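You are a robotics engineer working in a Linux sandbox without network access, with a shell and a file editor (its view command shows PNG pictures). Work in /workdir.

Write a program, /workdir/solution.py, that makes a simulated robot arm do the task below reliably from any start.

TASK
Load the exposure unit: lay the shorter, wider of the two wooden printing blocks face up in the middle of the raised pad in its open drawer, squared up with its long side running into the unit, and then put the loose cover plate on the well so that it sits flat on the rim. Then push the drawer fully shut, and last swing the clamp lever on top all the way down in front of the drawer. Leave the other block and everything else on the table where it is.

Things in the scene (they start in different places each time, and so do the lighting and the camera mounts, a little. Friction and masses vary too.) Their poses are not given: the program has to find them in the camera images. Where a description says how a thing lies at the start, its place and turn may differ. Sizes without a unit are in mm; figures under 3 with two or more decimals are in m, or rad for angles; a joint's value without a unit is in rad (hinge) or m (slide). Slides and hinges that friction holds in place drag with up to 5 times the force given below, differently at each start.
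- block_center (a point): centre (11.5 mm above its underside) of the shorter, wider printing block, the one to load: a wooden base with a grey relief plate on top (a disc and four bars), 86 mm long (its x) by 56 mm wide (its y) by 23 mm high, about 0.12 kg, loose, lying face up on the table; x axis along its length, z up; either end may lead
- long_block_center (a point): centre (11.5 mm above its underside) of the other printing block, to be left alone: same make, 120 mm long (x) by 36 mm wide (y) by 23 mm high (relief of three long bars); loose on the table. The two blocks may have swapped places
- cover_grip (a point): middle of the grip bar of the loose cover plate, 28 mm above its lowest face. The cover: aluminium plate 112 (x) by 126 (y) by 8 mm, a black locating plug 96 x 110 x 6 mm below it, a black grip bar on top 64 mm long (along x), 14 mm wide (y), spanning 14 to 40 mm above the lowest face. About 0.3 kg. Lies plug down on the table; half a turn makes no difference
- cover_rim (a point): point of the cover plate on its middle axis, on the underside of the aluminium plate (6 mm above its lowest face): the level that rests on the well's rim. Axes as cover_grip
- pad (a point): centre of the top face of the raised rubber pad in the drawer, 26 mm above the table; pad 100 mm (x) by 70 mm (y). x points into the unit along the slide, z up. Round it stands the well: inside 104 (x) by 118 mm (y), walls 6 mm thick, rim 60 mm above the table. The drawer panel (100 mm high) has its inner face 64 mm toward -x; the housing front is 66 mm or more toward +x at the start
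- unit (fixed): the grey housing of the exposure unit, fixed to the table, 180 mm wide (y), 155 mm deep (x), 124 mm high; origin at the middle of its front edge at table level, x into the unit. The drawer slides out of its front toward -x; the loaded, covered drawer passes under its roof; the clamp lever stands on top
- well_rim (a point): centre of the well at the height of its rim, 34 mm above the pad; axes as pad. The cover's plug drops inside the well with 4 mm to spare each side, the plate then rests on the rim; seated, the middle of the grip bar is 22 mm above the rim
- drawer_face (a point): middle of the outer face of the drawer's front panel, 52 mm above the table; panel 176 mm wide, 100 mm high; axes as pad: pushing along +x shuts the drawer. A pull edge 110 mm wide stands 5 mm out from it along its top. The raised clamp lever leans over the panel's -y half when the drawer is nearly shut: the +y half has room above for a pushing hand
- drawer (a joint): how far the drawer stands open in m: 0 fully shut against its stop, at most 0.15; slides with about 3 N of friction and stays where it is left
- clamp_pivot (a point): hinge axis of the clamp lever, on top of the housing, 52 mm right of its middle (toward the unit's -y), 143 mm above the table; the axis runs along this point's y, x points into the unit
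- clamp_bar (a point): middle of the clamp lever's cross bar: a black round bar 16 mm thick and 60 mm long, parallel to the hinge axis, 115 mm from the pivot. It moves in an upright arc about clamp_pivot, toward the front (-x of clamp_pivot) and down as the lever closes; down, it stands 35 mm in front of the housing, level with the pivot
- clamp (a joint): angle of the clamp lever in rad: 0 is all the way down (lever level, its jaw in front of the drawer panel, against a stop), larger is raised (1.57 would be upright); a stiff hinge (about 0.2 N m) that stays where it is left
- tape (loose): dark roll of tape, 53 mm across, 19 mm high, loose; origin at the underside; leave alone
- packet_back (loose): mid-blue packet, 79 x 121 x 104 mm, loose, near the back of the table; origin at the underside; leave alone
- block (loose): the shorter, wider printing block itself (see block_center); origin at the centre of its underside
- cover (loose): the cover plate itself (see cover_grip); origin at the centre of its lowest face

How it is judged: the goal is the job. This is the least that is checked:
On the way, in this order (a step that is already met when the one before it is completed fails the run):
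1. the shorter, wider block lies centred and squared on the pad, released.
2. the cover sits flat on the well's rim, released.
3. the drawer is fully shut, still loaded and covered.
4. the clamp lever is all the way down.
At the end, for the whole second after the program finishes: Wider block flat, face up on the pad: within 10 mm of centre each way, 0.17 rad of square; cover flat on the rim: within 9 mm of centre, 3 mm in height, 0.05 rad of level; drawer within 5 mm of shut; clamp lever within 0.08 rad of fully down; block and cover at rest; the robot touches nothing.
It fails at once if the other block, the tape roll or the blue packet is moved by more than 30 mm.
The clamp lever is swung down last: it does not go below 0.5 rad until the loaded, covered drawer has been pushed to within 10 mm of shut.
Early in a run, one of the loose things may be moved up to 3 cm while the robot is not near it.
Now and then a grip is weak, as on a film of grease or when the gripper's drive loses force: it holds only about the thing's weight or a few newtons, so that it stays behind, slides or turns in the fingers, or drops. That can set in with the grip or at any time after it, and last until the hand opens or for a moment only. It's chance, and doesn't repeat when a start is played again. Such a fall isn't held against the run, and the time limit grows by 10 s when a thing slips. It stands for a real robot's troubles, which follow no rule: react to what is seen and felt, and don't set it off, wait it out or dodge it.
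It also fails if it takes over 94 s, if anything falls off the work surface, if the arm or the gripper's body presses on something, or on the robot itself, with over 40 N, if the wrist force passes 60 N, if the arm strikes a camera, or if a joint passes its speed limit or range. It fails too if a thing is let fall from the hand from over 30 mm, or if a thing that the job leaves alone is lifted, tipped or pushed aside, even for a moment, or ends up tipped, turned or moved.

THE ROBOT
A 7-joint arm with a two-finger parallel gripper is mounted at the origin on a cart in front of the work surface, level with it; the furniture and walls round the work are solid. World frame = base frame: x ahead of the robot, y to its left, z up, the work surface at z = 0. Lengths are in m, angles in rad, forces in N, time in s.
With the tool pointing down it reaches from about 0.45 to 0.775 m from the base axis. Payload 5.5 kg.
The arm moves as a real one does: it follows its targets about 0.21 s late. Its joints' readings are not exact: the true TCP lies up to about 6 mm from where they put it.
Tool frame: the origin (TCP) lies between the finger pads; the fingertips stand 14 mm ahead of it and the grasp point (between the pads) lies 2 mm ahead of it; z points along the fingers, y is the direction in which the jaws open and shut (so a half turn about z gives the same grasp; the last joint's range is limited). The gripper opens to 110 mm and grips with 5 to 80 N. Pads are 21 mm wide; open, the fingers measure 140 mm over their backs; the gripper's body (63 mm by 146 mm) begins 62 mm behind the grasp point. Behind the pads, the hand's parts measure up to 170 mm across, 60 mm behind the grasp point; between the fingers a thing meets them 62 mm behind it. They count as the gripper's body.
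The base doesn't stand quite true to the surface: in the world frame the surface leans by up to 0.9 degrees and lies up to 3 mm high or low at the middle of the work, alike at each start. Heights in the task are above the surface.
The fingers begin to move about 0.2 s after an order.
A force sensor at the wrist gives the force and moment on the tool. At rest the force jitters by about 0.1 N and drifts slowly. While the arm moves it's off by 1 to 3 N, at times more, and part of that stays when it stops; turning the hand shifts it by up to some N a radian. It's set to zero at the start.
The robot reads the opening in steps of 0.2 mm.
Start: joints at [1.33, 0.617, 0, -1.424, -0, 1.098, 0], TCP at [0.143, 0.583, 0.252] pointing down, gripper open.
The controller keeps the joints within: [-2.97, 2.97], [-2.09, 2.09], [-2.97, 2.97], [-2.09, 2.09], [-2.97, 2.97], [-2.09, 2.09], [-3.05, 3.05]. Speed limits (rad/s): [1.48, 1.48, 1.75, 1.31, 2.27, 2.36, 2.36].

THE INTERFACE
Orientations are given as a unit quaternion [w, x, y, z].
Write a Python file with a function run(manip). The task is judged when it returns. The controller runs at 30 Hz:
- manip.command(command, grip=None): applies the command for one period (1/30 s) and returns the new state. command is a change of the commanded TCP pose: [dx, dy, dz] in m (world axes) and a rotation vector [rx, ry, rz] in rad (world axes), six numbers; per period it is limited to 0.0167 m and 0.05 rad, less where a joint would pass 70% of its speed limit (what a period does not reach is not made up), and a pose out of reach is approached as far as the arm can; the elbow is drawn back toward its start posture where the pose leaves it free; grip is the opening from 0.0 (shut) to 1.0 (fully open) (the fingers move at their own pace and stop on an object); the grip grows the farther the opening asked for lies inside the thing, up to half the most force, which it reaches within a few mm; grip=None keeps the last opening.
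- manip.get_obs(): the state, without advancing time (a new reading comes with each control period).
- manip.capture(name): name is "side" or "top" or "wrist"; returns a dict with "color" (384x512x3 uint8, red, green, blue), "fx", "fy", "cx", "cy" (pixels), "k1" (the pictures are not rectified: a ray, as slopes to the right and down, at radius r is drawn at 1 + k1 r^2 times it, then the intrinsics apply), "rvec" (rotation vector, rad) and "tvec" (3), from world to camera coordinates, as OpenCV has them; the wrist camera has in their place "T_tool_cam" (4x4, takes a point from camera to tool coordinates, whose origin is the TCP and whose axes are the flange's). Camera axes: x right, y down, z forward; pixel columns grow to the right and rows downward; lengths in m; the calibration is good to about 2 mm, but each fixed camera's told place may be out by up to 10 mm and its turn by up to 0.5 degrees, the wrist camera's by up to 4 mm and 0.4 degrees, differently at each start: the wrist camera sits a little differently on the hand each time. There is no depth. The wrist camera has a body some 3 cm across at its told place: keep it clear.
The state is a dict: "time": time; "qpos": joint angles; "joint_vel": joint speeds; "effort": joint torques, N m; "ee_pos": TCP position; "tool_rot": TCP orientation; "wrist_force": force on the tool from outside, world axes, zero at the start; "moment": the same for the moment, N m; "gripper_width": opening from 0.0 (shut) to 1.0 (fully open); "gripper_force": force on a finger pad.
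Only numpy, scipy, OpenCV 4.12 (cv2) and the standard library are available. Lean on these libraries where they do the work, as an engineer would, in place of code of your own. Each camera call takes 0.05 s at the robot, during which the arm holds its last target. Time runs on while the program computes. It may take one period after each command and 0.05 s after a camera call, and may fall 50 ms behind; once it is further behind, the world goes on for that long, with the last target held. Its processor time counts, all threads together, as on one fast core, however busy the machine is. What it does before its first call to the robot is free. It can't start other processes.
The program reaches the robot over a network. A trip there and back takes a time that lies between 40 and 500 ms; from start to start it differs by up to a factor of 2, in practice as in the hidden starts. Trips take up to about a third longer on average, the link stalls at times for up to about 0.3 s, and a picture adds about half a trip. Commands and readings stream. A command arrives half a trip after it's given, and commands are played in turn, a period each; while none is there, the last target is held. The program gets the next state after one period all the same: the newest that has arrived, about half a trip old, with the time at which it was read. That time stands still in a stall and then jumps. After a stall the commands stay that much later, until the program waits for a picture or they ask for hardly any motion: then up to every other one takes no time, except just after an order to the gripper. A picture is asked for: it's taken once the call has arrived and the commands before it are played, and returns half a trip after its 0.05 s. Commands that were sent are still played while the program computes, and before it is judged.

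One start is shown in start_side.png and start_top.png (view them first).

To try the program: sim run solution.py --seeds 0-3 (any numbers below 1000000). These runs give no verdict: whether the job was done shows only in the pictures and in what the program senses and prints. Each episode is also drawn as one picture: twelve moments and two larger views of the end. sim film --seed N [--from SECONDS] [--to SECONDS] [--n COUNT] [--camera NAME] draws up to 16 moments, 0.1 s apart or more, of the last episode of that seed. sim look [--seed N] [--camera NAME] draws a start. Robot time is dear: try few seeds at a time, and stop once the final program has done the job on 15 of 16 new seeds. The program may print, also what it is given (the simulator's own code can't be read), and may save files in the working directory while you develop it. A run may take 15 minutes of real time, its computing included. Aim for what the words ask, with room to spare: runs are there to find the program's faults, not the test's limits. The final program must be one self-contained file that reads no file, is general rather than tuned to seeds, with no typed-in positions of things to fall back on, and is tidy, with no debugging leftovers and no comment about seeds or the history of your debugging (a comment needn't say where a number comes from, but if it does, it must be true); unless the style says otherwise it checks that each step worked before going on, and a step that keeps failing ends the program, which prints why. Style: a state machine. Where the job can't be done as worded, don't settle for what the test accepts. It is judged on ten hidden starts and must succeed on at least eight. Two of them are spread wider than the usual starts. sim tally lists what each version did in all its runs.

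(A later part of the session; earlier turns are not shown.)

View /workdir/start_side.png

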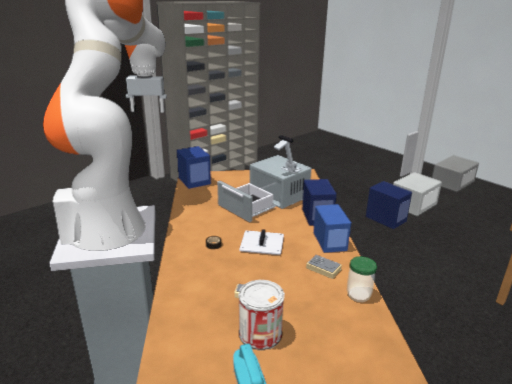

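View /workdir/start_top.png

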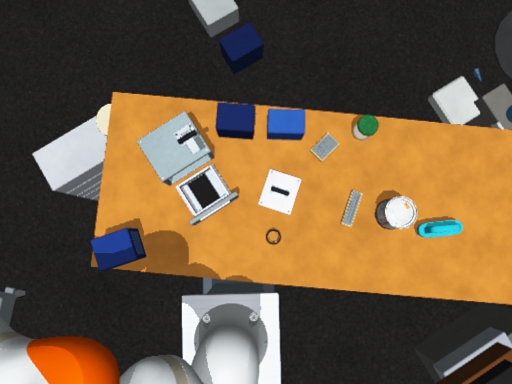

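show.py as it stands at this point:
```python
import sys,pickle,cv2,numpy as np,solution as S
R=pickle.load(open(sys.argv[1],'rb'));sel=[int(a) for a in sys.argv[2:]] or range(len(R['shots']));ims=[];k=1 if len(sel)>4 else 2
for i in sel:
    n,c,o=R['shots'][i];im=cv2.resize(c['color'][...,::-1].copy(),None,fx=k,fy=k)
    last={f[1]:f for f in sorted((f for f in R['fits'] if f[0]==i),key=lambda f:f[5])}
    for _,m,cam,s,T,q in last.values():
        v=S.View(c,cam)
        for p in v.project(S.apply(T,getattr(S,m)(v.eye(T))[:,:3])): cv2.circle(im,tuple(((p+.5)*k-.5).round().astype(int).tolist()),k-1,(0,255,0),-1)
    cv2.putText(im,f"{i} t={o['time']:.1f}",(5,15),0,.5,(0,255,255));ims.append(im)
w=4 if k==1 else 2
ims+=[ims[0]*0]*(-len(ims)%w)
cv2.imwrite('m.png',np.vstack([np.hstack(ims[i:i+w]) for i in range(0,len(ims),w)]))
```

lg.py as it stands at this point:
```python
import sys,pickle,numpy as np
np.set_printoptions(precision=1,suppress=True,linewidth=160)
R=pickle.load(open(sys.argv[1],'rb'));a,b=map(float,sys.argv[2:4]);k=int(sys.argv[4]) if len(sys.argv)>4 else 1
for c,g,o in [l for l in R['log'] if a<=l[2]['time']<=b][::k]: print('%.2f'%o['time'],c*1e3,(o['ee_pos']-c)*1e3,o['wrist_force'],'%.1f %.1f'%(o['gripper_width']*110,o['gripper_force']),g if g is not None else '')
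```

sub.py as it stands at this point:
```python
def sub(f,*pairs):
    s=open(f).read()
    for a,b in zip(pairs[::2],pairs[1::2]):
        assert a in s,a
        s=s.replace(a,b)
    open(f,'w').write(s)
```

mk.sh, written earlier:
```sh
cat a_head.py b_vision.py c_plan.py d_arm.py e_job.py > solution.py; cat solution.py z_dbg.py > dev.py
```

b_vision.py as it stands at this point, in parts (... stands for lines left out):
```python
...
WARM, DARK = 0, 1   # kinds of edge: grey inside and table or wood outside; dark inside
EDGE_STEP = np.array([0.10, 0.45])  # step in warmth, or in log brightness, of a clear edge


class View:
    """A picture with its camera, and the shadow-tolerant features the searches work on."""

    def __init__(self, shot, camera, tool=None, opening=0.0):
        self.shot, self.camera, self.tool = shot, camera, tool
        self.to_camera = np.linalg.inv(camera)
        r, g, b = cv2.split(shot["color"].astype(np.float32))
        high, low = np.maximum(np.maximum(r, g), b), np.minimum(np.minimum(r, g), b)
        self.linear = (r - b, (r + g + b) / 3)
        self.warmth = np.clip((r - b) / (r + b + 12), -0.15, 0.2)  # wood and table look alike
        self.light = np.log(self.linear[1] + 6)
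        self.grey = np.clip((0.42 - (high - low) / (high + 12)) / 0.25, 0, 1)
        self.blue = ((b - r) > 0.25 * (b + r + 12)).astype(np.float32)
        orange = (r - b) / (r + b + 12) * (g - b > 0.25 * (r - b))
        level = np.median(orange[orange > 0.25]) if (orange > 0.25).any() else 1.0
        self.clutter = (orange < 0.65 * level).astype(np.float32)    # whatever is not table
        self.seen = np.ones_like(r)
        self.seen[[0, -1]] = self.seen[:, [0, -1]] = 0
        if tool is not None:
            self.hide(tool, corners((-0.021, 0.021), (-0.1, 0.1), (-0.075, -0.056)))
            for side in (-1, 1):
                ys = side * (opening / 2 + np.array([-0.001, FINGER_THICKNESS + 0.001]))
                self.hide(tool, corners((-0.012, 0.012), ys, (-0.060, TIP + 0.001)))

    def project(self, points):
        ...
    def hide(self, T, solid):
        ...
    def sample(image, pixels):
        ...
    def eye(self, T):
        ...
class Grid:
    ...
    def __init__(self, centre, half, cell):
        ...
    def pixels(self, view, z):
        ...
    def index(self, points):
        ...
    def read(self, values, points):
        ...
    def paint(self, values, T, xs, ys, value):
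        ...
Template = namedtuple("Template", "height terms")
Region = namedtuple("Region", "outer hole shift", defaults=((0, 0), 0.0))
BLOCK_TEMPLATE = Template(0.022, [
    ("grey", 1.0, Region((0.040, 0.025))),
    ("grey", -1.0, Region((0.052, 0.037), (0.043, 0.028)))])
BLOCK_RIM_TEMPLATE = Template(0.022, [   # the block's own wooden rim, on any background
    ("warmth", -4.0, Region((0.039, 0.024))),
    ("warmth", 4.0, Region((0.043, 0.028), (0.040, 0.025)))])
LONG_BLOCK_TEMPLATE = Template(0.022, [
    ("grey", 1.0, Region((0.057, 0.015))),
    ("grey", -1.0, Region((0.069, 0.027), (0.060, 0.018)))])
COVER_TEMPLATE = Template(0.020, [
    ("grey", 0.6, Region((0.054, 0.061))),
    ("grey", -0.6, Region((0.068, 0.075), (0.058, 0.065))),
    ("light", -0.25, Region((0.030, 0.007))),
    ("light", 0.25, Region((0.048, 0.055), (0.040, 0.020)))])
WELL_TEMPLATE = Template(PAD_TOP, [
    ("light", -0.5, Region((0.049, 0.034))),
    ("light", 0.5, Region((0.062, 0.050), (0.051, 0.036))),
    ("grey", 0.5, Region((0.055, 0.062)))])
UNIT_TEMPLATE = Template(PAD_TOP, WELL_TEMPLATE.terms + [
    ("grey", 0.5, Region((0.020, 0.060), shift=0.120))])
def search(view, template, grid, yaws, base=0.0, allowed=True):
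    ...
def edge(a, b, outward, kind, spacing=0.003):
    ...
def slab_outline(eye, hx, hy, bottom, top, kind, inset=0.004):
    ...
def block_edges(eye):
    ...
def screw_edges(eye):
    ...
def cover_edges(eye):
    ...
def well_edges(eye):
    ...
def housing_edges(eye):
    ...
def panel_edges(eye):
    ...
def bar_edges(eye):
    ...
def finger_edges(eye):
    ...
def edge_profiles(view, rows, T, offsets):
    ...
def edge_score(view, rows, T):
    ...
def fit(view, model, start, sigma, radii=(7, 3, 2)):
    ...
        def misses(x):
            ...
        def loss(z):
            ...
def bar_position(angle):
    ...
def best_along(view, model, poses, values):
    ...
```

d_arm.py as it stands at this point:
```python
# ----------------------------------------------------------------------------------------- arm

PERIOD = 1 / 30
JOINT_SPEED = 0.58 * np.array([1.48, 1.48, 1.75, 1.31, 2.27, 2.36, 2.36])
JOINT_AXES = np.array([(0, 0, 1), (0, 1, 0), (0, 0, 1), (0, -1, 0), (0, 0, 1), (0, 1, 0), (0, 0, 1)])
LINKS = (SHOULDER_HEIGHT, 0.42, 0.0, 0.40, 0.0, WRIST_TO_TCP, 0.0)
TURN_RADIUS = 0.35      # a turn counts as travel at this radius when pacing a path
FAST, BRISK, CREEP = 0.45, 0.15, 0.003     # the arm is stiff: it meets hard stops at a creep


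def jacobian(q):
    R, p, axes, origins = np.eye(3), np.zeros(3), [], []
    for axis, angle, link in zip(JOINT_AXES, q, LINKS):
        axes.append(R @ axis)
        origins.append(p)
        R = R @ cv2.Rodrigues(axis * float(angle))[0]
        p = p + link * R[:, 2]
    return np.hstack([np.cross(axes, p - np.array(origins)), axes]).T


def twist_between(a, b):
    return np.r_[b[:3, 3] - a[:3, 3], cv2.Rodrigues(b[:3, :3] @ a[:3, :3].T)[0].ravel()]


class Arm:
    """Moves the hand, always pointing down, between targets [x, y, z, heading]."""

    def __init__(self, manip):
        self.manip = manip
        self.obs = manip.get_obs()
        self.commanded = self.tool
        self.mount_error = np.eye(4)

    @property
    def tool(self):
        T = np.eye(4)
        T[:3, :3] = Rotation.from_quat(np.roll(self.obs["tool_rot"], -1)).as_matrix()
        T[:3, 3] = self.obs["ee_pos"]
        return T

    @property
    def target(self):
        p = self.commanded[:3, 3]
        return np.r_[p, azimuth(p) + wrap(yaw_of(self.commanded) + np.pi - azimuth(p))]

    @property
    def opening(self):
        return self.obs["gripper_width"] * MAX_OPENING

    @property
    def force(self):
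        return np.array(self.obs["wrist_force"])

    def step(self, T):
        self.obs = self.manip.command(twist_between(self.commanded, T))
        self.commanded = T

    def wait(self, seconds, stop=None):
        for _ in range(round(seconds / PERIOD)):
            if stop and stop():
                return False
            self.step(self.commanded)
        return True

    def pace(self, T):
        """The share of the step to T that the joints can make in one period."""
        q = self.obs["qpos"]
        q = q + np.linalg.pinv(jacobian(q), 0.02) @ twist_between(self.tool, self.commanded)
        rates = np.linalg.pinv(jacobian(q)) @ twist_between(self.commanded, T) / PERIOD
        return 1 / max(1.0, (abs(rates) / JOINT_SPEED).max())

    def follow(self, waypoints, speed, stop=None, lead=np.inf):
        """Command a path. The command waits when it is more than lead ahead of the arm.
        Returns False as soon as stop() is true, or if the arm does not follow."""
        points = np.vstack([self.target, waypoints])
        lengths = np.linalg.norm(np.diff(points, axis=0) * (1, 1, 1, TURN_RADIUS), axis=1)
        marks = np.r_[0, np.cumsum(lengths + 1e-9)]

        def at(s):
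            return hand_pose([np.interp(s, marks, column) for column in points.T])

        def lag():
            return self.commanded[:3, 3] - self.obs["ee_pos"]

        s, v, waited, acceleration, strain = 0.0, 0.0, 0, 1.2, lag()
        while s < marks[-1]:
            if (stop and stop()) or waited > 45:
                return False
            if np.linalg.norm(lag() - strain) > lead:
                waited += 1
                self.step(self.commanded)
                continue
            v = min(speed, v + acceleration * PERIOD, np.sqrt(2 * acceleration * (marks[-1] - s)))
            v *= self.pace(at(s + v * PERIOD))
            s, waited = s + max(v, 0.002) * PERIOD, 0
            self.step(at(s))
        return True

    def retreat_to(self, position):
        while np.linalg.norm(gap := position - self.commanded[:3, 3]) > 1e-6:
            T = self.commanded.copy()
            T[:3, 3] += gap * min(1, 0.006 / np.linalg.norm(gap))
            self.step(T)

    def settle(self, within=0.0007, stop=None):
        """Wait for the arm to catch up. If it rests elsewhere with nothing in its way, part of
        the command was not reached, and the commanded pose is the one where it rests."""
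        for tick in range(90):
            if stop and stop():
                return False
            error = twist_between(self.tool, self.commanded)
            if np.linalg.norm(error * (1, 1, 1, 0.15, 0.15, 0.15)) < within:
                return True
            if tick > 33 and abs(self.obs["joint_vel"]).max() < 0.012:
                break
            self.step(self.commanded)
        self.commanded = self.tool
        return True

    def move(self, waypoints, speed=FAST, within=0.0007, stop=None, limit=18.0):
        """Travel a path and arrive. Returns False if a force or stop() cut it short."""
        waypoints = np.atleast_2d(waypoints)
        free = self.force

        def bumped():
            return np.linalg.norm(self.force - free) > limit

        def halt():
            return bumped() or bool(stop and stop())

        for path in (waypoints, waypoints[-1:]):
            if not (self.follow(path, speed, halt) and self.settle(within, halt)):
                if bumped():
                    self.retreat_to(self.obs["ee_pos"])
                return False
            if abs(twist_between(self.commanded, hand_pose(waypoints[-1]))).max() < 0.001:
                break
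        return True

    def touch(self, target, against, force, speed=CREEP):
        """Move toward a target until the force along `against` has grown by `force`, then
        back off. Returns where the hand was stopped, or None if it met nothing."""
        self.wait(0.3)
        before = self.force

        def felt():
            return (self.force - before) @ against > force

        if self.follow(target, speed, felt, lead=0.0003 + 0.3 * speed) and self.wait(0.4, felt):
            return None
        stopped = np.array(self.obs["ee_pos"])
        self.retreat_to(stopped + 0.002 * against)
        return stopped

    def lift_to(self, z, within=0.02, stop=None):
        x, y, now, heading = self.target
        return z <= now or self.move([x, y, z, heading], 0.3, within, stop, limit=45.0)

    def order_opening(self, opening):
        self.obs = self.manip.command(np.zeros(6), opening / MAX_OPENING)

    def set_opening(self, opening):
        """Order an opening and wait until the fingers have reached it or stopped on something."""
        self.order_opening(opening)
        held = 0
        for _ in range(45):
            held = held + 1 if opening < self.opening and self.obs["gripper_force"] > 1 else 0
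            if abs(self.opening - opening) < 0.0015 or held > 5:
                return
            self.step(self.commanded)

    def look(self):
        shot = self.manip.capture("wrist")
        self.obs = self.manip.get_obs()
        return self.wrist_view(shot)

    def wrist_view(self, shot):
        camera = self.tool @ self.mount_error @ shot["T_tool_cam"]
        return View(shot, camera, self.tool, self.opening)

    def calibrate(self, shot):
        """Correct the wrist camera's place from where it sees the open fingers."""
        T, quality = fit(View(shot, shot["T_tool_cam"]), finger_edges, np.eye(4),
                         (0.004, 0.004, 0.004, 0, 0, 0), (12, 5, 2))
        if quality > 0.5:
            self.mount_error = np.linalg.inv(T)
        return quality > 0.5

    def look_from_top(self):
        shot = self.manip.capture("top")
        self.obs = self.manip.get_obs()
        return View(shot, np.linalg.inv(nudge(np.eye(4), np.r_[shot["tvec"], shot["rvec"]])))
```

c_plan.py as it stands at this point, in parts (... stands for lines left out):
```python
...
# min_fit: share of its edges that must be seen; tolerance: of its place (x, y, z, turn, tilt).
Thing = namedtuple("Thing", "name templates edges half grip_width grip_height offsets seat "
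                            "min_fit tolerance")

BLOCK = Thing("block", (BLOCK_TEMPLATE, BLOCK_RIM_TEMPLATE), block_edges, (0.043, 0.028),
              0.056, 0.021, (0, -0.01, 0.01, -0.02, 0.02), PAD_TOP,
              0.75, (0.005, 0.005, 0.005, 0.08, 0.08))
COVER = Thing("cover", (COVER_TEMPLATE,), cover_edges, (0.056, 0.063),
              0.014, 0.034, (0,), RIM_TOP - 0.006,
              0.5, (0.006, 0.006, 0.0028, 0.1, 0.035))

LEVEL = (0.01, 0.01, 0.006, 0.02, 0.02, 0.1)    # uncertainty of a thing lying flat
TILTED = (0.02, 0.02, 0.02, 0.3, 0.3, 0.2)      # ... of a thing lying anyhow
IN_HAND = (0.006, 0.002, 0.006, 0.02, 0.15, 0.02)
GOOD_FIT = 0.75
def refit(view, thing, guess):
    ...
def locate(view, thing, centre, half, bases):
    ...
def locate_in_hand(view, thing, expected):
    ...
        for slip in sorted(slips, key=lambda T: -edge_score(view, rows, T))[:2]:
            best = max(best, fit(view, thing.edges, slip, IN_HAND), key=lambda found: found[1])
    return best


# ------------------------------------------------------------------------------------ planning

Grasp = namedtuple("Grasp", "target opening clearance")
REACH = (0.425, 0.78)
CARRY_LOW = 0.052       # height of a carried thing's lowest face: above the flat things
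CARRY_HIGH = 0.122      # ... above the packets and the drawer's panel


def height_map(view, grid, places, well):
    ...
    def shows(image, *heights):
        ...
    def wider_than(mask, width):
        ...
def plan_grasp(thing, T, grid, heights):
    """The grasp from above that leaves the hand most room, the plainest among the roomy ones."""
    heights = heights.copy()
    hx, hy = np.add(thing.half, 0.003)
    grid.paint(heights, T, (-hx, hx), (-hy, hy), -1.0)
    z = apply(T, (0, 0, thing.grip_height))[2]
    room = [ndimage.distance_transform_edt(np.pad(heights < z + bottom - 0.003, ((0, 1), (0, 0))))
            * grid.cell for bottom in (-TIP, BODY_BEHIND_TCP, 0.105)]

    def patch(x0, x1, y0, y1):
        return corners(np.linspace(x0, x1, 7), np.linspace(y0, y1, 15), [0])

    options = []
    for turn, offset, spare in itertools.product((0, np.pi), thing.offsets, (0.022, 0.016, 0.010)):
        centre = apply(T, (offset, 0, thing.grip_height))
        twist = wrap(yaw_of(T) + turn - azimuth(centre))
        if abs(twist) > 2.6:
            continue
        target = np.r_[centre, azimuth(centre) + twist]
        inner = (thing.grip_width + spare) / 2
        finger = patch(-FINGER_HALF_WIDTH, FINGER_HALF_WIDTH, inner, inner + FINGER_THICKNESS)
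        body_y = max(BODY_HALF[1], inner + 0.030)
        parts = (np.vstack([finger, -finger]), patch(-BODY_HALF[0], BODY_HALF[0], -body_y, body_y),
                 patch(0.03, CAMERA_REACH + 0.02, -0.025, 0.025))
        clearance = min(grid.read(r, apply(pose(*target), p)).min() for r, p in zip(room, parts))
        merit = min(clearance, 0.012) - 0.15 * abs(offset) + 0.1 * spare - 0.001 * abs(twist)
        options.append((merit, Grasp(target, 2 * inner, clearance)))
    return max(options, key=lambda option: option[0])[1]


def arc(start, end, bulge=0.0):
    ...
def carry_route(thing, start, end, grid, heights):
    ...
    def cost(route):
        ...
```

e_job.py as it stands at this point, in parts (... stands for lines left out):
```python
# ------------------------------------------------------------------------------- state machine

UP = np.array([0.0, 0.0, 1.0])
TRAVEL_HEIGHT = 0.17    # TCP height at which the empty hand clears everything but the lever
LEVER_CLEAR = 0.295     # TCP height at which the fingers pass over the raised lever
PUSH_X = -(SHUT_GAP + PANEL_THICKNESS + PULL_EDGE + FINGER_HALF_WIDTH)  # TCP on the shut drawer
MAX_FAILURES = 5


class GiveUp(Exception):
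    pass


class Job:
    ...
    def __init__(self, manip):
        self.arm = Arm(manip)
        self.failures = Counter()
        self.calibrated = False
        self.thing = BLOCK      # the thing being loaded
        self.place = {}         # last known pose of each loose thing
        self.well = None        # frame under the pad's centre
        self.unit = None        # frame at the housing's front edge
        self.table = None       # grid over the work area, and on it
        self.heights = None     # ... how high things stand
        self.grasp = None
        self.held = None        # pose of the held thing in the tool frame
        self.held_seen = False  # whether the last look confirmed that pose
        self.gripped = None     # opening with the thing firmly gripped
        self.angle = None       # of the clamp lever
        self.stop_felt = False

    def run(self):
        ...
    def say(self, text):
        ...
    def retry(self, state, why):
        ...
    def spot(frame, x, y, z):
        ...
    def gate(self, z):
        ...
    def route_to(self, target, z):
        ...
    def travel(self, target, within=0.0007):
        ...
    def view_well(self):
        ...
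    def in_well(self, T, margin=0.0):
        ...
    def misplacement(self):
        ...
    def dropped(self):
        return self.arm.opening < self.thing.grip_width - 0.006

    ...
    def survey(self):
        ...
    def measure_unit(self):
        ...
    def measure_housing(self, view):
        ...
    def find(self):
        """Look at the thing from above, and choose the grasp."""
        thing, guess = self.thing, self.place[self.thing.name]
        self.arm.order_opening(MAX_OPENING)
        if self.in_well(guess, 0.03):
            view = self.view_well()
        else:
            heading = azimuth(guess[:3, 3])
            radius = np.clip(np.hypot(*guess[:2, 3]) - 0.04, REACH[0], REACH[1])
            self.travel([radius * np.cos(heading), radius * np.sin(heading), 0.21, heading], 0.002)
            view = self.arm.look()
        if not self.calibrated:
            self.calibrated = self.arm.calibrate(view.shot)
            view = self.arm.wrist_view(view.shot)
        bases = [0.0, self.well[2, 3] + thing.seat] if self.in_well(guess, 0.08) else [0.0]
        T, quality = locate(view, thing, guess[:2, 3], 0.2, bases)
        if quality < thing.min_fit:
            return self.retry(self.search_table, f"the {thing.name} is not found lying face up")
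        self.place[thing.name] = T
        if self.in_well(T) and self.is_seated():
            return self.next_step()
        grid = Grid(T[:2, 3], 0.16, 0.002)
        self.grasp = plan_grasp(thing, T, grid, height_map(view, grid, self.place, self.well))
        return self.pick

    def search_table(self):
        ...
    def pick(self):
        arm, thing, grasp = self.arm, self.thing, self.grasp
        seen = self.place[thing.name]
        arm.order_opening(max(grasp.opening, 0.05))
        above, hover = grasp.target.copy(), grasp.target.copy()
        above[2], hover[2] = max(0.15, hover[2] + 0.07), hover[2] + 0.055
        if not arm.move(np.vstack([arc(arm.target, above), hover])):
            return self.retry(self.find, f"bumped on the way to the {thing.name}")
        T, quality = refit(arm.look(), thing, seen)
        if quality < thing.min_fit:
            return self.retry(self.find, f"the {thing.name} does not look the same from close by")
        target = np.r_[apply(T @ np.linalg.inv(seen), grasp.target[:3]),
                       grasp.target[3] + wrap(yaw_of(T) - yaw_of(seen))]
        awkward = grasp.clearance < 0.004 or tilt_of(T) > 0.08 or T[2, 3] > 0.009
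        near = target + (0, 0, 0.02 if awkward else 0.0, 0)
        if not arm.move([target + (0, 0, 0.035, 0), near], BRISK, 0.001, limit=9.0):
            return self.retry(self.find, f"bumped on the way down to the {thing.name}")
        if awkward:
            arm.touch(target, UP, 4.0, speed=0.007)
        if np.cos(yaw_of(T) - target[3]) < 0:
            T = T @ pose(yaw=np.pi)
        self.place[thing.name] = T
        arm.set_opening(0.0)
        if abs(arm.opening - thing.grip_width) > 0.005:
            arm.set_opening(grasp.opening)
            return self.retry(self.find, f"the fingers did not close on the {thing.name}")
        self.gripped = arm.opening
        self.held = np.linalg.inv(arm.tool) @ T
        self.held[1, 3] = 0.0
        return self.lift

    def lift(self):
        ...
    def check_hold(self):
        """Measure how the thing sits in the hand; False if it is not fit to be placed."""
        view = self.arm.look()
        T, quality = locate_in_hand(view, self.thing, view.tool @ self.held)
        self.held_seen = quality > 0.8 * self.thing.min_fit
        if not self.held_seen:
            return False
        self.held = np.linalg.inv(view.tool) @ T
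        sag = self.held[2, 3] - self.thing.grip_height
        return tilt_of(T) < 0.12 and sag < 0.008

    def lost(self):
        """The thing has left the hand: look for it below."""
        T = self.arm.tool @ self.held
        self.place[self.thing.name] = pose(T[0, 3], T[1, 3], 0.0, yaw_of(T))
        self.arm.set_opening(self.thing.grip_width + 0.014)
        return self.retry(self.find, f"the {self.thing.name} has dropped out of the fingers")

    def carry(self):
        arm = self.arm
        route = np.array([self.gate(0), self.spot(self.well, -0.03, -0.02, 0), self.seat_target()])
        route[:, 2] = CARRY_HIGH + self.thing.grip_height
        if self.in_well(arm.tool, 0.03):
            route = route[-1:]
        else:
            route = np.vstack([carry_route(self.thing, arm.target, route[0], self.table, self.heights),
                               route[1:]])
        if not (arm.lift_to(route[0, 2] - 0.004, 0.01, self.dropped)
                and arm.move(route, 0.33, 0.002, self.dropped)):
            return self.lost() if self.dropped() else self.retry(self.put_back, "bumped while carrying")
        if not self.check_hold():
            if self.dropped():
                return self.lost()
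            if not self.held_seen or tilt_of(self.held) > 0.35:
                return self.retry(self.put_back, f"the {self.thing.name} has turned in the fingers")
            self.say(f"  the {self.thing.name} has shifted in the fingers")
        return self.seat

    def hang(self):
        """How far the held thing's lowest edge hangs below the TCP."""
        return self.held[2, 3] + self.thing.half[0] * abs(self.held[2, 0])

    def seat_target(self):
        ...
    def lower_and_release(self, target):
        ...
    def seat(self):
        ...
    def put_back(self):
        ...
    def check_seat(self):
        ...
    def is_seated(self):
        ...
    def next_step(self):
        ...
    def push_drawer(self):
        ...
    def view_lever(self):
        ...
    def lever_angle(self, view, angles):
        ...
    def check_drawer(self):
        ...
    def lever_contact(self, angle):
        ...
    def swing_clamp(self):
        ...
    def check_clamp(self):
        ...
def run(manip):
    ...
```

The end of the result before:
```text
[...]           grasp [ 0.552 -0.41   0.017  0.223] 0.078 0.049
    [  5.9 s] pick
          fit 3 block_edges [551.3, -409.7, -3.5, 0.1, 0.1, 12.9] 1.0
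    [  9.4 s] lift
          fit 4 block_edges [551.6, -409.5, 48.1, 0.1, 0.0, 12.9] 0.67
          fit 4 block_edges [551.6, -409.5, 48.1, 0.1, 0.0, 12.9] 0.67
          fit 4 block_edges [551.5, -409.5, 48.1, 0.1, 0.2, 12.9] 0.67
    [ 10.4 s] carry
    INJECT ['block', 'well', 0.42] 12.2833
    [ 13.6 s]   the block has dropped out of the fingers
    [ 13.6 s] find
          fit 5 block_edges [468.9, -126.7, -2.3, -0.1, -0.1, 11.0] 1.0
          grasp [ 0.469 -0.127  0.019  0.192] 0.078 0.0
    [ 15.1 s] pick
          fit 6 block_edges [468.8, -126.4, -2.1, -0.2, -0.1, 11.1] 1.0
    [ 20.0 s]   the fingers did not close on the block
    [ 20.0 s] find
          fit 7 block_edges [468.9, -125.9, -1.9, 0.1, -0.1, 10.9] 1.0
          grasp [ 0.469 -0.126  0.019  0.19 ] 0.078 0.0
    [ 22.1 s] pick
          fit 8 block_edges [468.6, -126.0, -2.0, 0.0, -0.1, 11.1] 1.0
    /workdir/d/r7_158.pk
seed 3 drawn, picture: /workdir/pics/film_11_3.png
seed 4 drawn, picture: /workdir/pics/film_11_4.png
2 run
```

```bash
cd /workdir; python3 show.py d/r8_157.pk 4 5; cp m.png m1.png; python3 show.py d/r7_158.pk 5 6; python3 -c "
import cv2,numpy as np
cv2.imwrite('m.png',np.vstack([cv2.imread('m1.png'),cv2.imread('m.png')]))"; python3 lg.py d/r7_158.pk 18.6 20 3;python3 lg.py d/r7_158.pk 26 28 2
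```

View /workdir/m.png

```text
18.62 [ 468.7 -126.3   34. ] [ 0.  -0.   2.1] [0.  0.5 0.1] 78.1 0.0 
18.70 [ 468.7 -126.3   33.3] [ 0.  -0.   2.2] [-0.4  0.6  0.2] 78.1 0.0 
18.81 [ 468.7 -126.3   32.6] [ 0.  -0.   2.1] [-0.   0.4  0.1] 78.1 0.0 
18.90 [ 468.7 -126.3   31.9] [ 0.  -0.   2.2] [-0.3  0.2  0.5] 78.1 0.0 
19.01 [ 468.7 -126.3   31.2] [0.  0.  2.1] [0.1 0.5 0.2] 78.1 0.0 
19.10 [ 468.7 -126.3   30.5] [ 0.  -0.   2.2] [0.2 0.4 0.3] 78.1 0.0 
19.22 [ 468.7 -126.3   29.8] [-0.  -0.   2.1] [-0.1  0.4  0.2] 78.1 0.0 
19.31 [ 468.7 -126.3   29.1] [ 0.  -0.   2.1] [0.1 0.4 0. ] 78.1 0.0 
19.42 [ 468.7 -126.3   28.4] [0.  0.  2.1] [-0.3  0.6  0.1] 78.1 0.0 
19.50 [ 468.7 -126.3   27.7] [-0.  -0.   2.2] [-0.   0.5  0.3] 78.1 0.0 
19.60 [ 468.7 -126.3   27. ] [-0.   0.   2.2] [-0.1  0.6  0.3] 78.1 0.0 
19.72 [ 468.7 -126.3   26.3] [ 0.  -0.   2.1] [-1.2  0.2  8.9] 78.1 4.9 
19.81 [ 468.8 -126.3   30.4] [ 0.  -0.  -2.2] [-8.1  0.2 44.2] 78.1 22.0 
19.91 [ 468.8 -126.3   30.4] [ 0.  -0.  -2.1] [-6.   1.  23.1] 78.1 11.4 
26.08 [ 468.5 -126.    31.5] [ 0.  -0.   1.9] [0.  0.7 0.4] 78.1 0.0 
26.16 [ 468.5 -126.    31. ] [-0.   0.   1.9] [0.1 1.  0.4] 78.1 0.0 
26.22 [ 468.5 -126.    30.6] [ 0.  -0.   2.1] [-0.1  0.7  0.1] 78.1 0.0 
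26.28 [ 468.5 -126.    30.1] [0.  0.  2.2] [ 0.   0.7 -0.1] 78.1 0.0 
26.35 [ 468.5 -126.    29.6] [-0.  -0.   2.3] [-0.2  0.8 -0. ] 78.1 0.0 
26.43 [ 468.5 -126.    29.2] [ 0.  -0.   2.3] [-0.2  0.6 -0.1] 78.1 0.0 
26.49 [ 468.5 -126.    28.7] [-0.   0.   2.3] [-0.6  0.8  0. ] 78.1 0.0 
26.55 [ 468.5 -126.    28.2] [-0.  -0.   2.3] [-0.3  0.5  0.2] 78.1 0.0 
26.62 [ 468.5 -126.    27.8] [0.  0.  2.3] [-0.   0.6  0.4] 78.1 0.0 
26.68 [ 468.5 -126.    27.3] [-0.   0.   2.4] [0.1 0.7 0.2] 78.1 0.0 
26.74 [ 468.5 -126.    26.8] [0.  0.  2.4] [-0.   0.7 -0. ] 78.1 0.0 
26.82 [ 468.5 -126.    26.4] [ 0.  -0.   2.4] [-0.2  0.6  0.1] 78.1 0.0 
26.88 [ 468.5 -126.    25.9] [ 0.  -0.   2.5] [-3.1  0.6 17.3] 78.1 8.4 
26.95 [ 468.5 -126.    30.4] [ 0.  -0.  -2.2] [-7.9  0.2 42.8] 78.1 21.3 0.0
```

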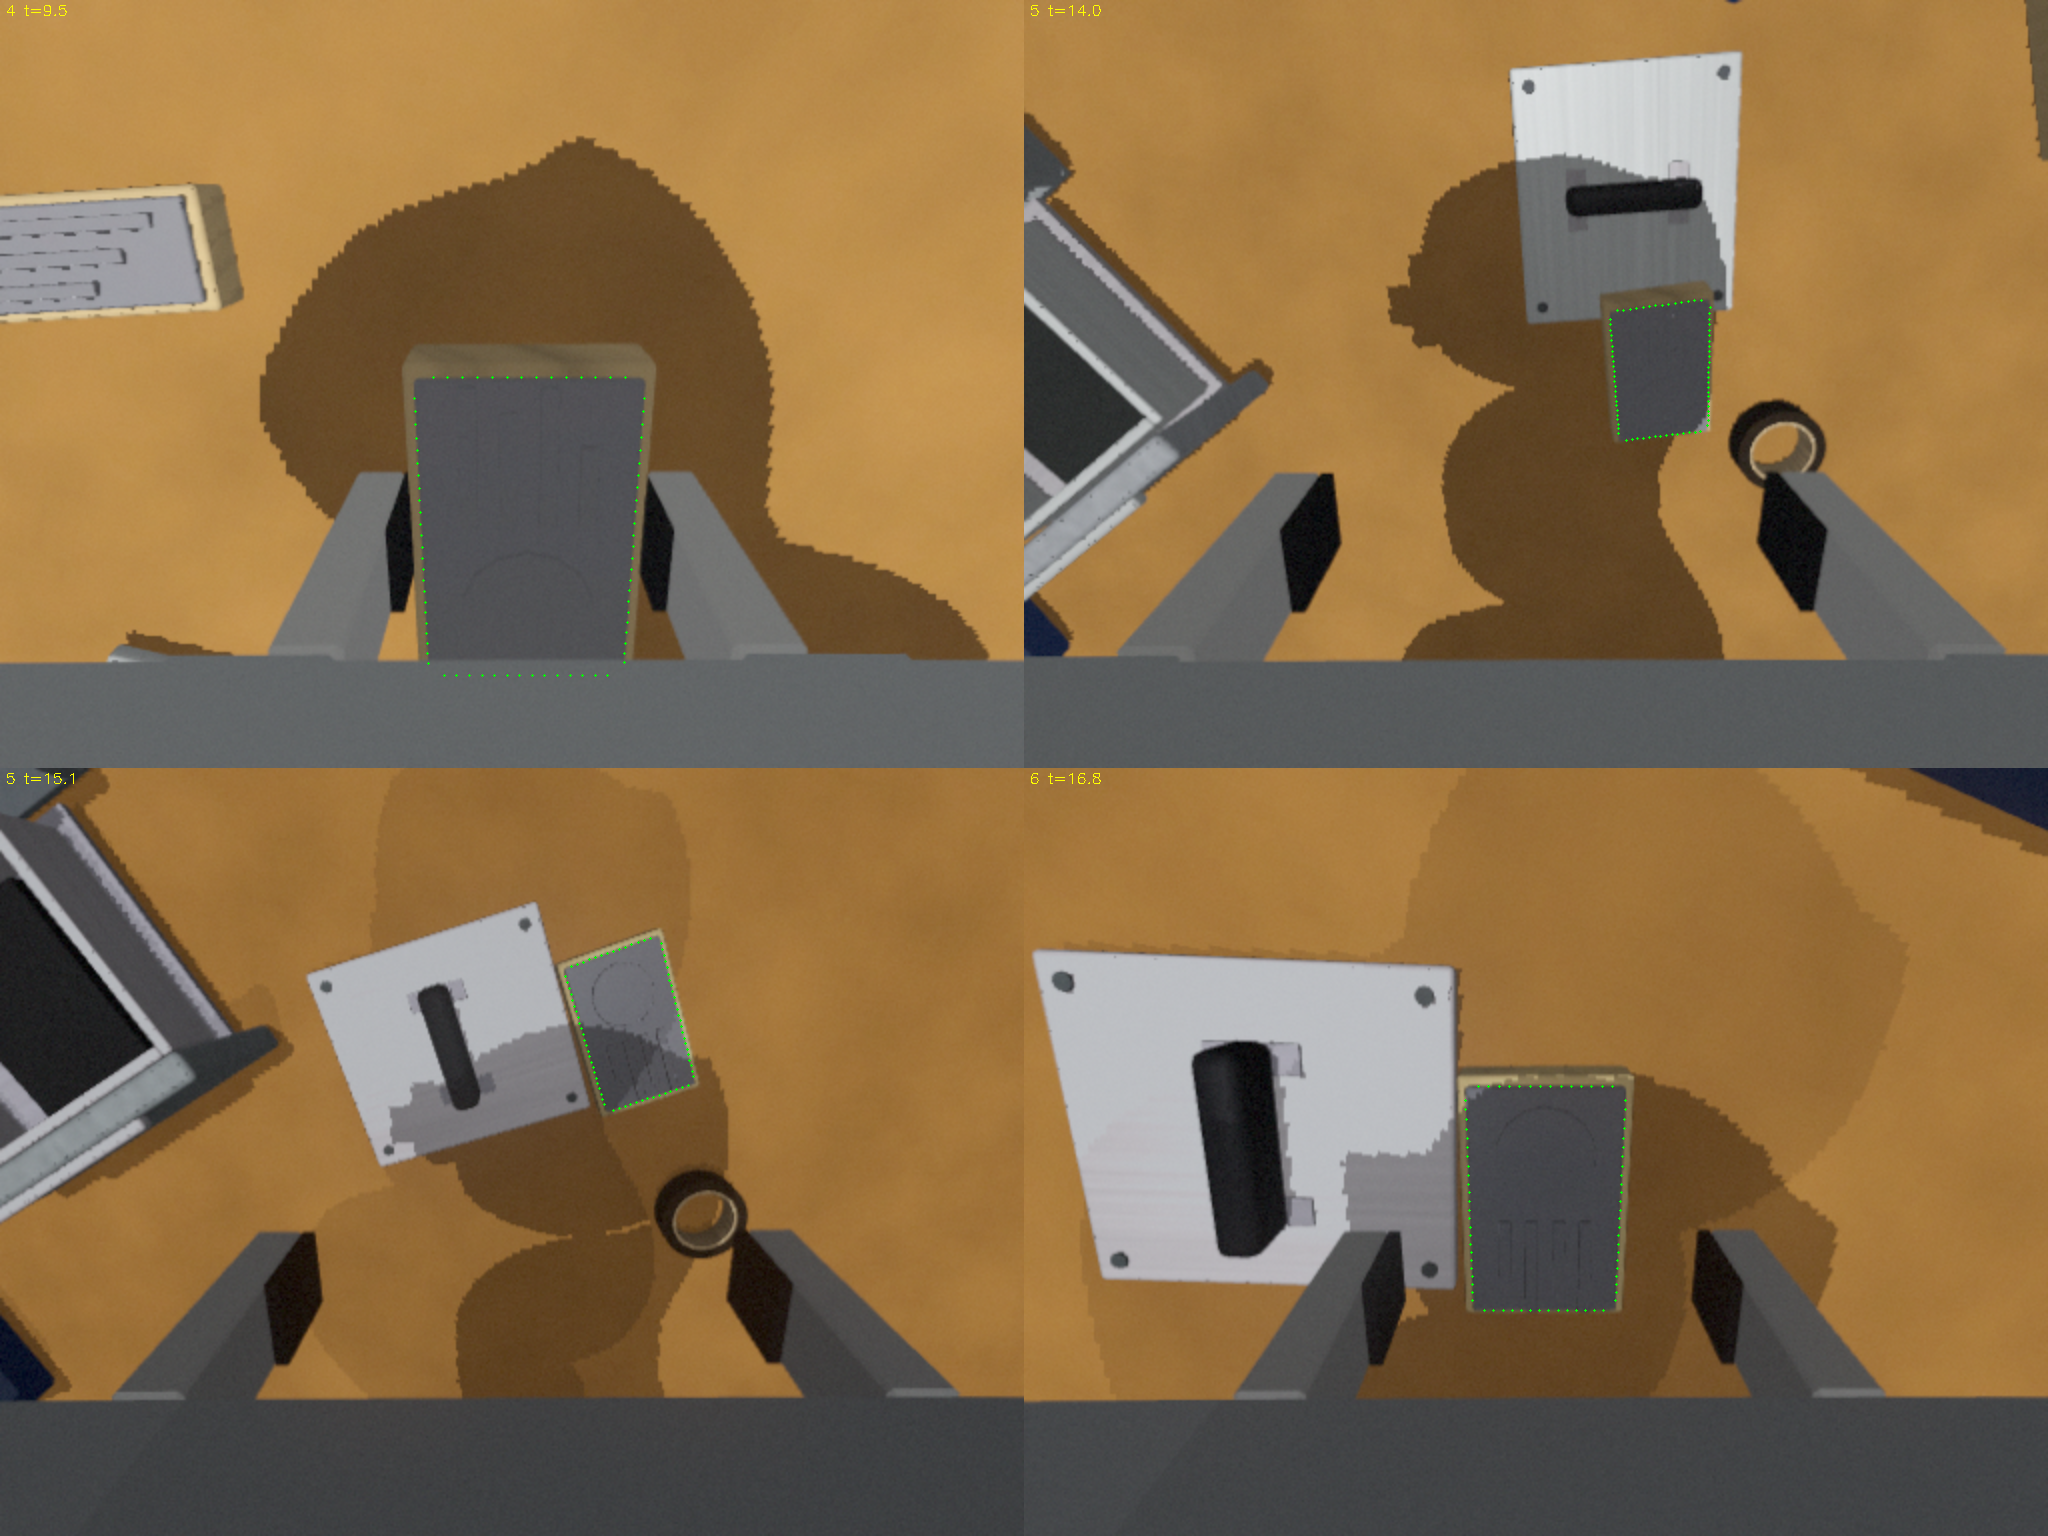

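```bash
cd /workdir; python3 - <<'E'
from sub import sub
sub('b_vision.py','tool=None, opening=0.0):','tool=None, opening=0.0, finger_end=TIP):','(-0.060, TIP + 0.001)','(-0.060, finger_end + 0.001)')
sub('d_arm.py','''        return View(shot, camera, self.tool, self.opening)''','''        holding = self.opening > 0.005 and self.obs["gripper_force"] > 1
        return View(shot, camera, self.tool, self.opening, 0.0 if holding else TIP)''',
'''        held = 0
''','''        held, before = 0, self.opening
''','if opening < self.opening and self','if self.opening < before - 0.002 and self')
sub('c_plan.py','"target opening clearance")','"target width opening clearance")','Grasp(target, 2 * inner, clearance)','Grasp(target, thing.grip_width, 2 * inner, clearance)',
'''COVER = Thing(''','''BLOCK_BY_ENDS = BLOCK._replace(half=BLOCK.half[::-1], grip_width=0.086, offsets=(0, -0.01, 0.01))
COVER = Thing(''','''def arc(''','''def free_spot(view, grid, heights, near):
    """The nearest place on the visible table that has room all round and is within reach."""
    free = (heights < 0) & (view.sample(view.seen, grid.pixels(view, 0.0)) > 0.99)
    room = np.minimum(ndimage.distance_transform_edt(np.pad(free[1:-1, 1:-1], 1)) * grid.cell, 0.075)
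    room += np.minimum(ndimage.distance_transform_edt(heights < 0.06) * grid.cell, 0.11)
    merit = room - 0.1 * np.linalg.norm(grid.xy - near[:2], axis=-1)
    merit[(grid.radius < REACH[0]) | (grid.radius > REACH[1])] = -1
    return grid.xy[np.unravel_index(merit.argmax(), merit.shape)]


def arc(''','''    heights = heights.copy()
    hx, hy = np.add(thing.half, 0.003)
    grid.paint(heights, T, (-hx, hx), (-hy, hy), -1.0)
''','')
sub('e_job.py','''        grid = Grid(T[:2, 3], 0.16, 0.002)
        self.grasp = plan_grasp(thing, T, grid, height_map(view, grid, self.place, self.well))
        return self.pick
''','''        self.choose_grasp(view, T)
        return self.pick

    def choose_grasp(self, view, T):
        """Grip the thing as it is to be placed, or, if a block is hemmed in, by its ends."""
        grid = Grid(T[:2, 3], 0.18, 0.002)
        heights = height_map(view, grid, self.place, self.well)
        hx, hy = np.add(self.thing.half, 0.003)
        grid.paint(heights, T, (-hx, hx), (-hy, hy), -1.0)
        self.grasp, self.clear_spot = plan_grasp(self.thing, T, grid, heights), None
        if self.thing is BLOCK and self.grasp.clearance < MIN_CLEARANCE:
            by_ends = plan_grasp(BLOCK_BY_ENDS, T @ pose(yaw=np.pi / 2), grid, heights)
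            if by_ends.clearance >= MIN_CLEARANCE:
                self.grasp, self.clear_spot = by_ends, free_spot(view, grid, heights, T[:2, 3])
''','MAX_FAILURES = 5','MIN_CLEARANCE = 0.004\nMAX_FAILURES = 5',
'''        self.grasp = None
''','''        self.grasp = None
        self.clear_spot = None  # where a hemmed-in block is to be moved first
''','self.thing.grip_width','self.grasp.width','arm.opening - thing.grip_width','arm.opening - grasp.width',
'''        awkward = grasp.clearance < 0.004 or tilt_of(T) > 0.08 or T[2, 3] > 0.009
        near = target + (0, 0, 0.02 if awkward else 0.0, 0)''','''        tight = grasp.clearance < MIN_CLEARANCE
        near = target + (0, 0, 0.019 if tight else 0.0, 0)''','''        if awkward:
            arm.touch(target, UP, 4.0, speed=0.007)''','''        if tight:
            arm.touch(target, UP, 3.0)''','''        self.held[1, 3] = 0.0
        return self.lift
''','''        self.held[1, 3], self.held_seen = 0.0, True
        return self.lift if self.clear_spot is None else self.move_clear

    def move_clear(self):
        arm, z = self.arm, CARRY_HIGH + self.thing.grip_height
        over = np.r_[self.clear_spot, z, arm.target[3]]
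        if not (arm.lift_to(z, 0.01, self.dropped) and arm.move(over, 0.2, 0.003, self.dropped)
                and self.lower_and_release(np.r_[over[:2], self.hang(), over[3]])):
            return self.lost()
        self.place[self.thing.name] = arm.tool @ self.held
        return self.retry(self.find, "the block had to be moved clear of its neighbours")
''','''        self.held = np.linalg.inv(view.tool) @ T
        sag = self.held[2, 3] - self.thing.grip_height
        return tilt_of(T) < 0.12 and sag < 0.008
''','''        before, self.held = self.held, np.linalg.inv(view.tool) @ T
        return self.held[2, 3] - before[2, 3] < 0.006 and abs(self.held[2, 0] - before[2, 0]) < 0.1
''','if it is not fit to be placed.','if it has slid or turned.',
'self.thing.half[0] * abs(self.held[2, 0])','abs(self.held[2, :2]) @ self.thing.half','tilt_of(self.held) > 0.35','tilt_of(self.held) > 0.4')
E
sh mk.sh; sim run dev.py --seeds 3-4 | grep -v "^ *along"
```

```text
seed 3: ran (54.14 s, 0.85 s of it while the program computed)
  peaks (forces smoothed over 0.04 s; joint_speed as a share of its limit): {'wrist_N': 11.16, 'joint_speed': 0.49}
  printed:
    [  0.0 s] survey
    [  0.1 s] measure_unit
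          fit 1 finger_edges [-1.2, 0.5, -1.2, 0.0, 0.0, 0.0] 1.0
          fit 1 well_edges [468.0, 198.8, 0.7, 0.2, -0.2, 28.8] 0.99
    [  2.6 s] find
          fit 2 block_edges [401.0, -316.3, -2.3, -0.1, -0.2, 97.9] 1.0
          grasp [ 0.401 -0.316  0.019 -1.433] 0.078 0.053
    [  5.0 s] pick
          fit 3 block_edges [401.7, -315.6, -2.4, -0.2, -0.3, 97.9] 1.0
    [  8.4 s] lift
          fit 4 block_edges [401.6, -315.3, 49.0, 0.2, -0.0, -82.0] 0.98
    [  9.4 s] carry
    INJECT ['block', 'well', 0.42] 10.375
    [ 11.6 s]   the block has dropped out of the fingers
    [ 11.6 s] find
          fit 5 block_edges [410.1, -104.1, 5.5, -0.0, -0.3, -2.1] 0.79
          fit 5 block_edges [416.8, -104.4, 7.3, -0.5, -11.3, -2.1] 1.0
          grasp [ 0.413 -0.104  0.028 -0.036] 0.078 0.017
    [ 13.4 s] pick
          fit 6 block_edges [416.8, -104.9, 6.9, -0.6, -11.3, -2.0] 1.0
    [ 16.5 s] lift
          fit 7 block_edges [416.8, -104.8, 58.3, -0.7, -11.3, -1.9] 1.0
    [ 17.4 s] carry
          fit 8 block_edges [467.9, 198.2, 122.5, -0.6, -11.2, 28.8] 1.0
    [ 19.6 s] seat
    [ 22.6 s] check_seat
          fit 9 block_edges [468.0, 198.7, 26.1, 0.2, -0.2, 28.8] 1.0
          fit 9 well_edges [467.6, 199.0, 0.5, 0.2, -0.2, 28.8] 1.0
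    [ 24.4 s]   block off by [ 0.3 -0.4 -0.4] mm, turn and tilt [0.001 0.001] rad
    [ 24.4 s] find
          fit 10 cover_edges [504.3, -133.4, -0.5, 0.1, -0.2, 82.1] 0.98
          grasp [ 0.504 -0.134  0.033 -1.708] 0.036 0.03
    [ 26.3 s] pick
          fit 11 cover_edges [505.0, -132.6, -0.6, -0.0, -0.0, 82.2] 0.82
          fit 11 cover_edges [505.0, -132.6, -0.6, -0.2, 0.0, 82.2] 0.82
    [ 30.1 s] lift
          fit 12 cover_edges [505.0, -132.2, 50.5, 0.2, -0.0, -97.7] 0.9
    [ 31.0 s] carry
    INJECT ['cover', 'well', 0.1] 34.45
    [ 35.5 s]   the cover has dropped out of the fingers
    [ 35.5 s] find
          fit 13 cover_edges [467.1, 194.4, 0.0, 0.0, 0.0, 44.6] 0.0
          fit 13 cover_edges [471.5, 201.1, 2.7, -2.2, -13.6, 48.2] 0.11
          fit 13 cover_edges [465.5, 192.9, 59.7, -0.7, -0.5, 31.2] 0.32
          fit 13 cover_edges [464.7, 193.0, 63.2, -7.4, -2.5, 32.1] 0.4
    [ 36.5 s]   the cover is not found lying face up
    [ 36.5 s] search_table
    [ 39.1 s] find
          fit 15 cover_edges [468.0, 194.0, 0.0, 0.0, 0.0, 44.6] 0.0
          fit 15 cover_edges [471.2, 201.0, 4.1, 2.8, -12.9, 47.1] 0.1
          fit 15 cover_edges [464.0, 191.5, 65.6, -0.5, 0.4, 32.9] 0.42
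          fit 15 cover_edges [465.3, 192.7, 63.5, -7.1, -2.5, 32.1] 0.37
    [ 40.9 s]   the cover is not found lying face up
    [ 40.9 s] search_table
    [ 43.0 s] find
          fit 17 cover_edges [470.0, 194.0, 0.0, 0.0, 0.0, 44.6] 0.0
          fit 17 cover_edges [471.5, 201.9, 6.1, 7.2, -15.6, 45.8] 0.09
          fit 17 cover_edges [464.1, 191.4, 65.6, -0.6, 0.5, 32.8] 0.44
          fit 17 cover_edges [465.2, 192.6, 63.4, -7.3, -2.6, 32.1] 0.37
    [ 44.8 s]   the cover is not found lying face up
    [ 44.8 s] search_table
    [ 46.9 s] find
          fit 19 cover_edges [470.0, 194.0, 0.0, 0.0, 0.0, 44.6] 0.0
          fit 19 cover_edges [473.2, 204.5, 0.4, 7.1, -21.0, 45.4] 0.1
          fit 19 cover_edges [464.0, 191.3, 65.7, -0.6, 0.4, 32.9] 0.45
          fit 19 cover_edges [465.4, 192.6, 63.9, -7.6, -2.5, 32.2] 0.36
    [ 48.7 s]   the cover is not found lying face up
    [ 48.7 s] search_table
    [ 50.9 s] find
          fit 21 cover_edges [468.0, 194.0, 0.0, 0.0, 0.0, 44.6] 0.0
          fit 21 cover_edges [469.4, 198.1, 10.1, 3.5, -2.9, 48.5] 0.11
          fit 21 cover_edges [464.1, 191.5, 65.7, -0.6, 0.5, 32.8] 0.43
          fit 21 cover_edges [465.3, 192.7, 63.5, -7.2, -2.4, 32.1] 0.36
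    [ 52.6 s] giving up: the cover is not found lying face up, 5 times
    /workdir/d/r9_260.pk
seed 4: ran (73.33 s, 1.12 s of it while the program computed)
  peaks (forces smoothed over 0.04 s; joint_speed as a share of its limit): {'wrist_N': 28.55, 'joint_speed': 0.57}
  printed:
    [  0.0 s] survey
    [  0.1 s] measure_unit
          fit 1 finger_edges [-1.4, 0.4, 3.4, 0.0, 0.0, 0.0] 0.85
          fit 1 well_edges [521.3, 175.8, 0.6, 0.2, -0.1, 23.2] 1.0
    [  2.9 s] find
          fit 2 block_edges [551.8, -410.2, -3.6, -0.0, 0.1, 12.8] 1.0
          grasp [ 0.552 -0.41   0.017  0.223] 0.078 0.049
    [  5.9 s] pick
          fit 3 block_edges [551.4, -409.6, -3.5, 0.3, 0.0, 12.9] 1.0
    [  9.5 s] lift
          fit 4 block_edges [551.7, -409.5, 48.1, 0.3, 0.1, 12.9] 0.95
    [ 10.4 s] carry
    INJECT ['block', 'well', 0.42] 12.2333
    [ 13.5 s]   the block has dropped out of the fingers
    [ 13.5 s] find
          fit 5 block_edges [468.8, -126.4, -2.4, -0.1, -0.1, 10.7] 1.0
          grasp [ 0.469 -0.126  0.019  0.187] 0.078 0.0
          grasp [ 0.469 -0.126  0.019 -1.383] 0.10799999999999998 0.018
    [ 15.1 s] pick
          fit 6 block_edges [469.6, -126.0, -1.9, -0.8, -0.0, 10.8] 1.0
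    [ 19.1 s] move_clear
    [ 24.0 s]   the block had to be moved clear of its neighbours
    [ 24.0 s] find
          fit 7 block_edges [476.7, -168.4, -3.1, 0.0, -0.0, 10.8] 1.0
          grasp [ 0.477 -0.168  0.018  0.189] 0.078 0.021
    [ 26.7 s] pick
          fit 8 block_edges [476.4, -168.6, -2.6, -0.0, -0.1, 10.9] 1.0
    [ 30.0 s] lift
          fit 9 block_edges [476.2, -168.4, 49.3, 0.1, 0.0, 10.9] 0.95
    [ 30.9 s] carry
          fit 10 block_edges [521.2, 175.4, 122.3, 0.3, -0.1, 23.3] 0.95
    [ 33.4 s] seat
    [ 37.2 s] check_seat
          fit 11 block_edges [521.7, 175.6, 25.2, 0.2, -0.3, 23.1] 1.0
          fit 11 well_edges [521.0, 176.1, 0.3, 0.2, -0.1, 23.3] 1.0
    [ 39.6 s]   block off by [ 0.5 -0.6 -1.1] mm, turn and tilt [-0.003  0.005] rad
    [ 39.6 s] find
          fit 12 cover_edges [472.6, -31.3, -0.5, 0.2, -0.3, 8.7] 1.0
          grasp [ 0.473 -0.031  0.033  0.151] 0.036 0.019
    [ 41.4 s] pick
          fit 13 cover_edges [472.6, -31.0, -0.6, 0.2, -0.2, 8.8] 0.79
          fit 13 cover_edges [472.6, -31.0, -0.6, 0.3, -0.2, 8.8] 0.79
    [ 44.5 s] lift
    [ 45.5 s]   the cover has dropped out of the fingers
    [ 45.5 s] find
          fit 14 cover_edges [472.8, -30.9, -0.4, 0.1, -0.0, 8.9] 1.0
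          grasp [ 0.473 -0.031  0.034  0.155] 0.036 0.019
    [ 47.3 s] pick
          fit 15 cover_edges [472.7, -30.9, -0.6, 0.2, -0.2, 9.0] 0.79
          fit 15 cover_edges [472.7, -30.9, -0.6, 0.4, -0.2, 8.9] 0.8
    [ 50.5 s] lift
          fit 16 cover_edges [472.5, -30.9, 50.7, 0.0, -0.2, 9.1] 0.78
          fit 16 cover_edges [472.5, -30.9, 50.7, 0.0, -0.2, 9.1] 0.78
          fit 16 cover_edges [472.5, -30.9, 50.7, 0.0, -0.2, 9.2] 0.78
    [ 51.4 s] carry
    INJECT ['cover', 'well', 0.1] 53.1167
          fit 17 cover_edges [520.9, 175.6, 122.0, 0.0, -0.2, 23.3] 0.0
          fit 17 cover_edges [523.4, 177.1, 103.0, 0.2, 8.7, 23.2] 0.17
          fit 17 cover_edges [524.6, 177.2, 103.8, 0.2, 9.5, 23.4] 0.14
    [ 54.5 s]   the cover has dropped out of the fingers
    [ 54.5 s] find
          fit 18 cover_edges [536.3, 164.0, 9.5, -0.1, -0.4, 22.9] 0.23
          fit 18 cover_edges [536.1, 164.6, 12.2, 1.7, -3.0, 23.2] 0.27
          fit 18 cover_edges [521.8, 173.6, 54.1, 0.1, -0.2, 22.0] 0.68
          fit 18 cover_edges [521.8, 173.5, 54.1, 0.2, -0.3, 22.0] 0.68
    [ 55.7 s]   cover off by [-0.2 -2.5 -0.2] mm, turn and tilt [-0.023  0.003] rad
    [ 55.7 s] push_drawer
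    [ 61.4 s]   stop felt: True, 0.9 mm short
    [ 61.8 s] check_drawer
    [ 64.0 s]   drawer open by 0 mm
    [ 64.0 s]   lever at 1.27 rad
    [ 64.0 s] swing_clamp
    [ 69.9 s]   stop felt: True, 0.8 mm short
    [ 69.9 s] check_clamp
    [ 71.8 s]   lever at 0.03 rad
    [ 71.8 s] done
    /workdir/d/r10_261.pk
seed 3 drawn, picture: /workdir/pics/film_13_3.png
seed 4 drawn, picture: /workdir/pics/film_13_4.png
2 run
```

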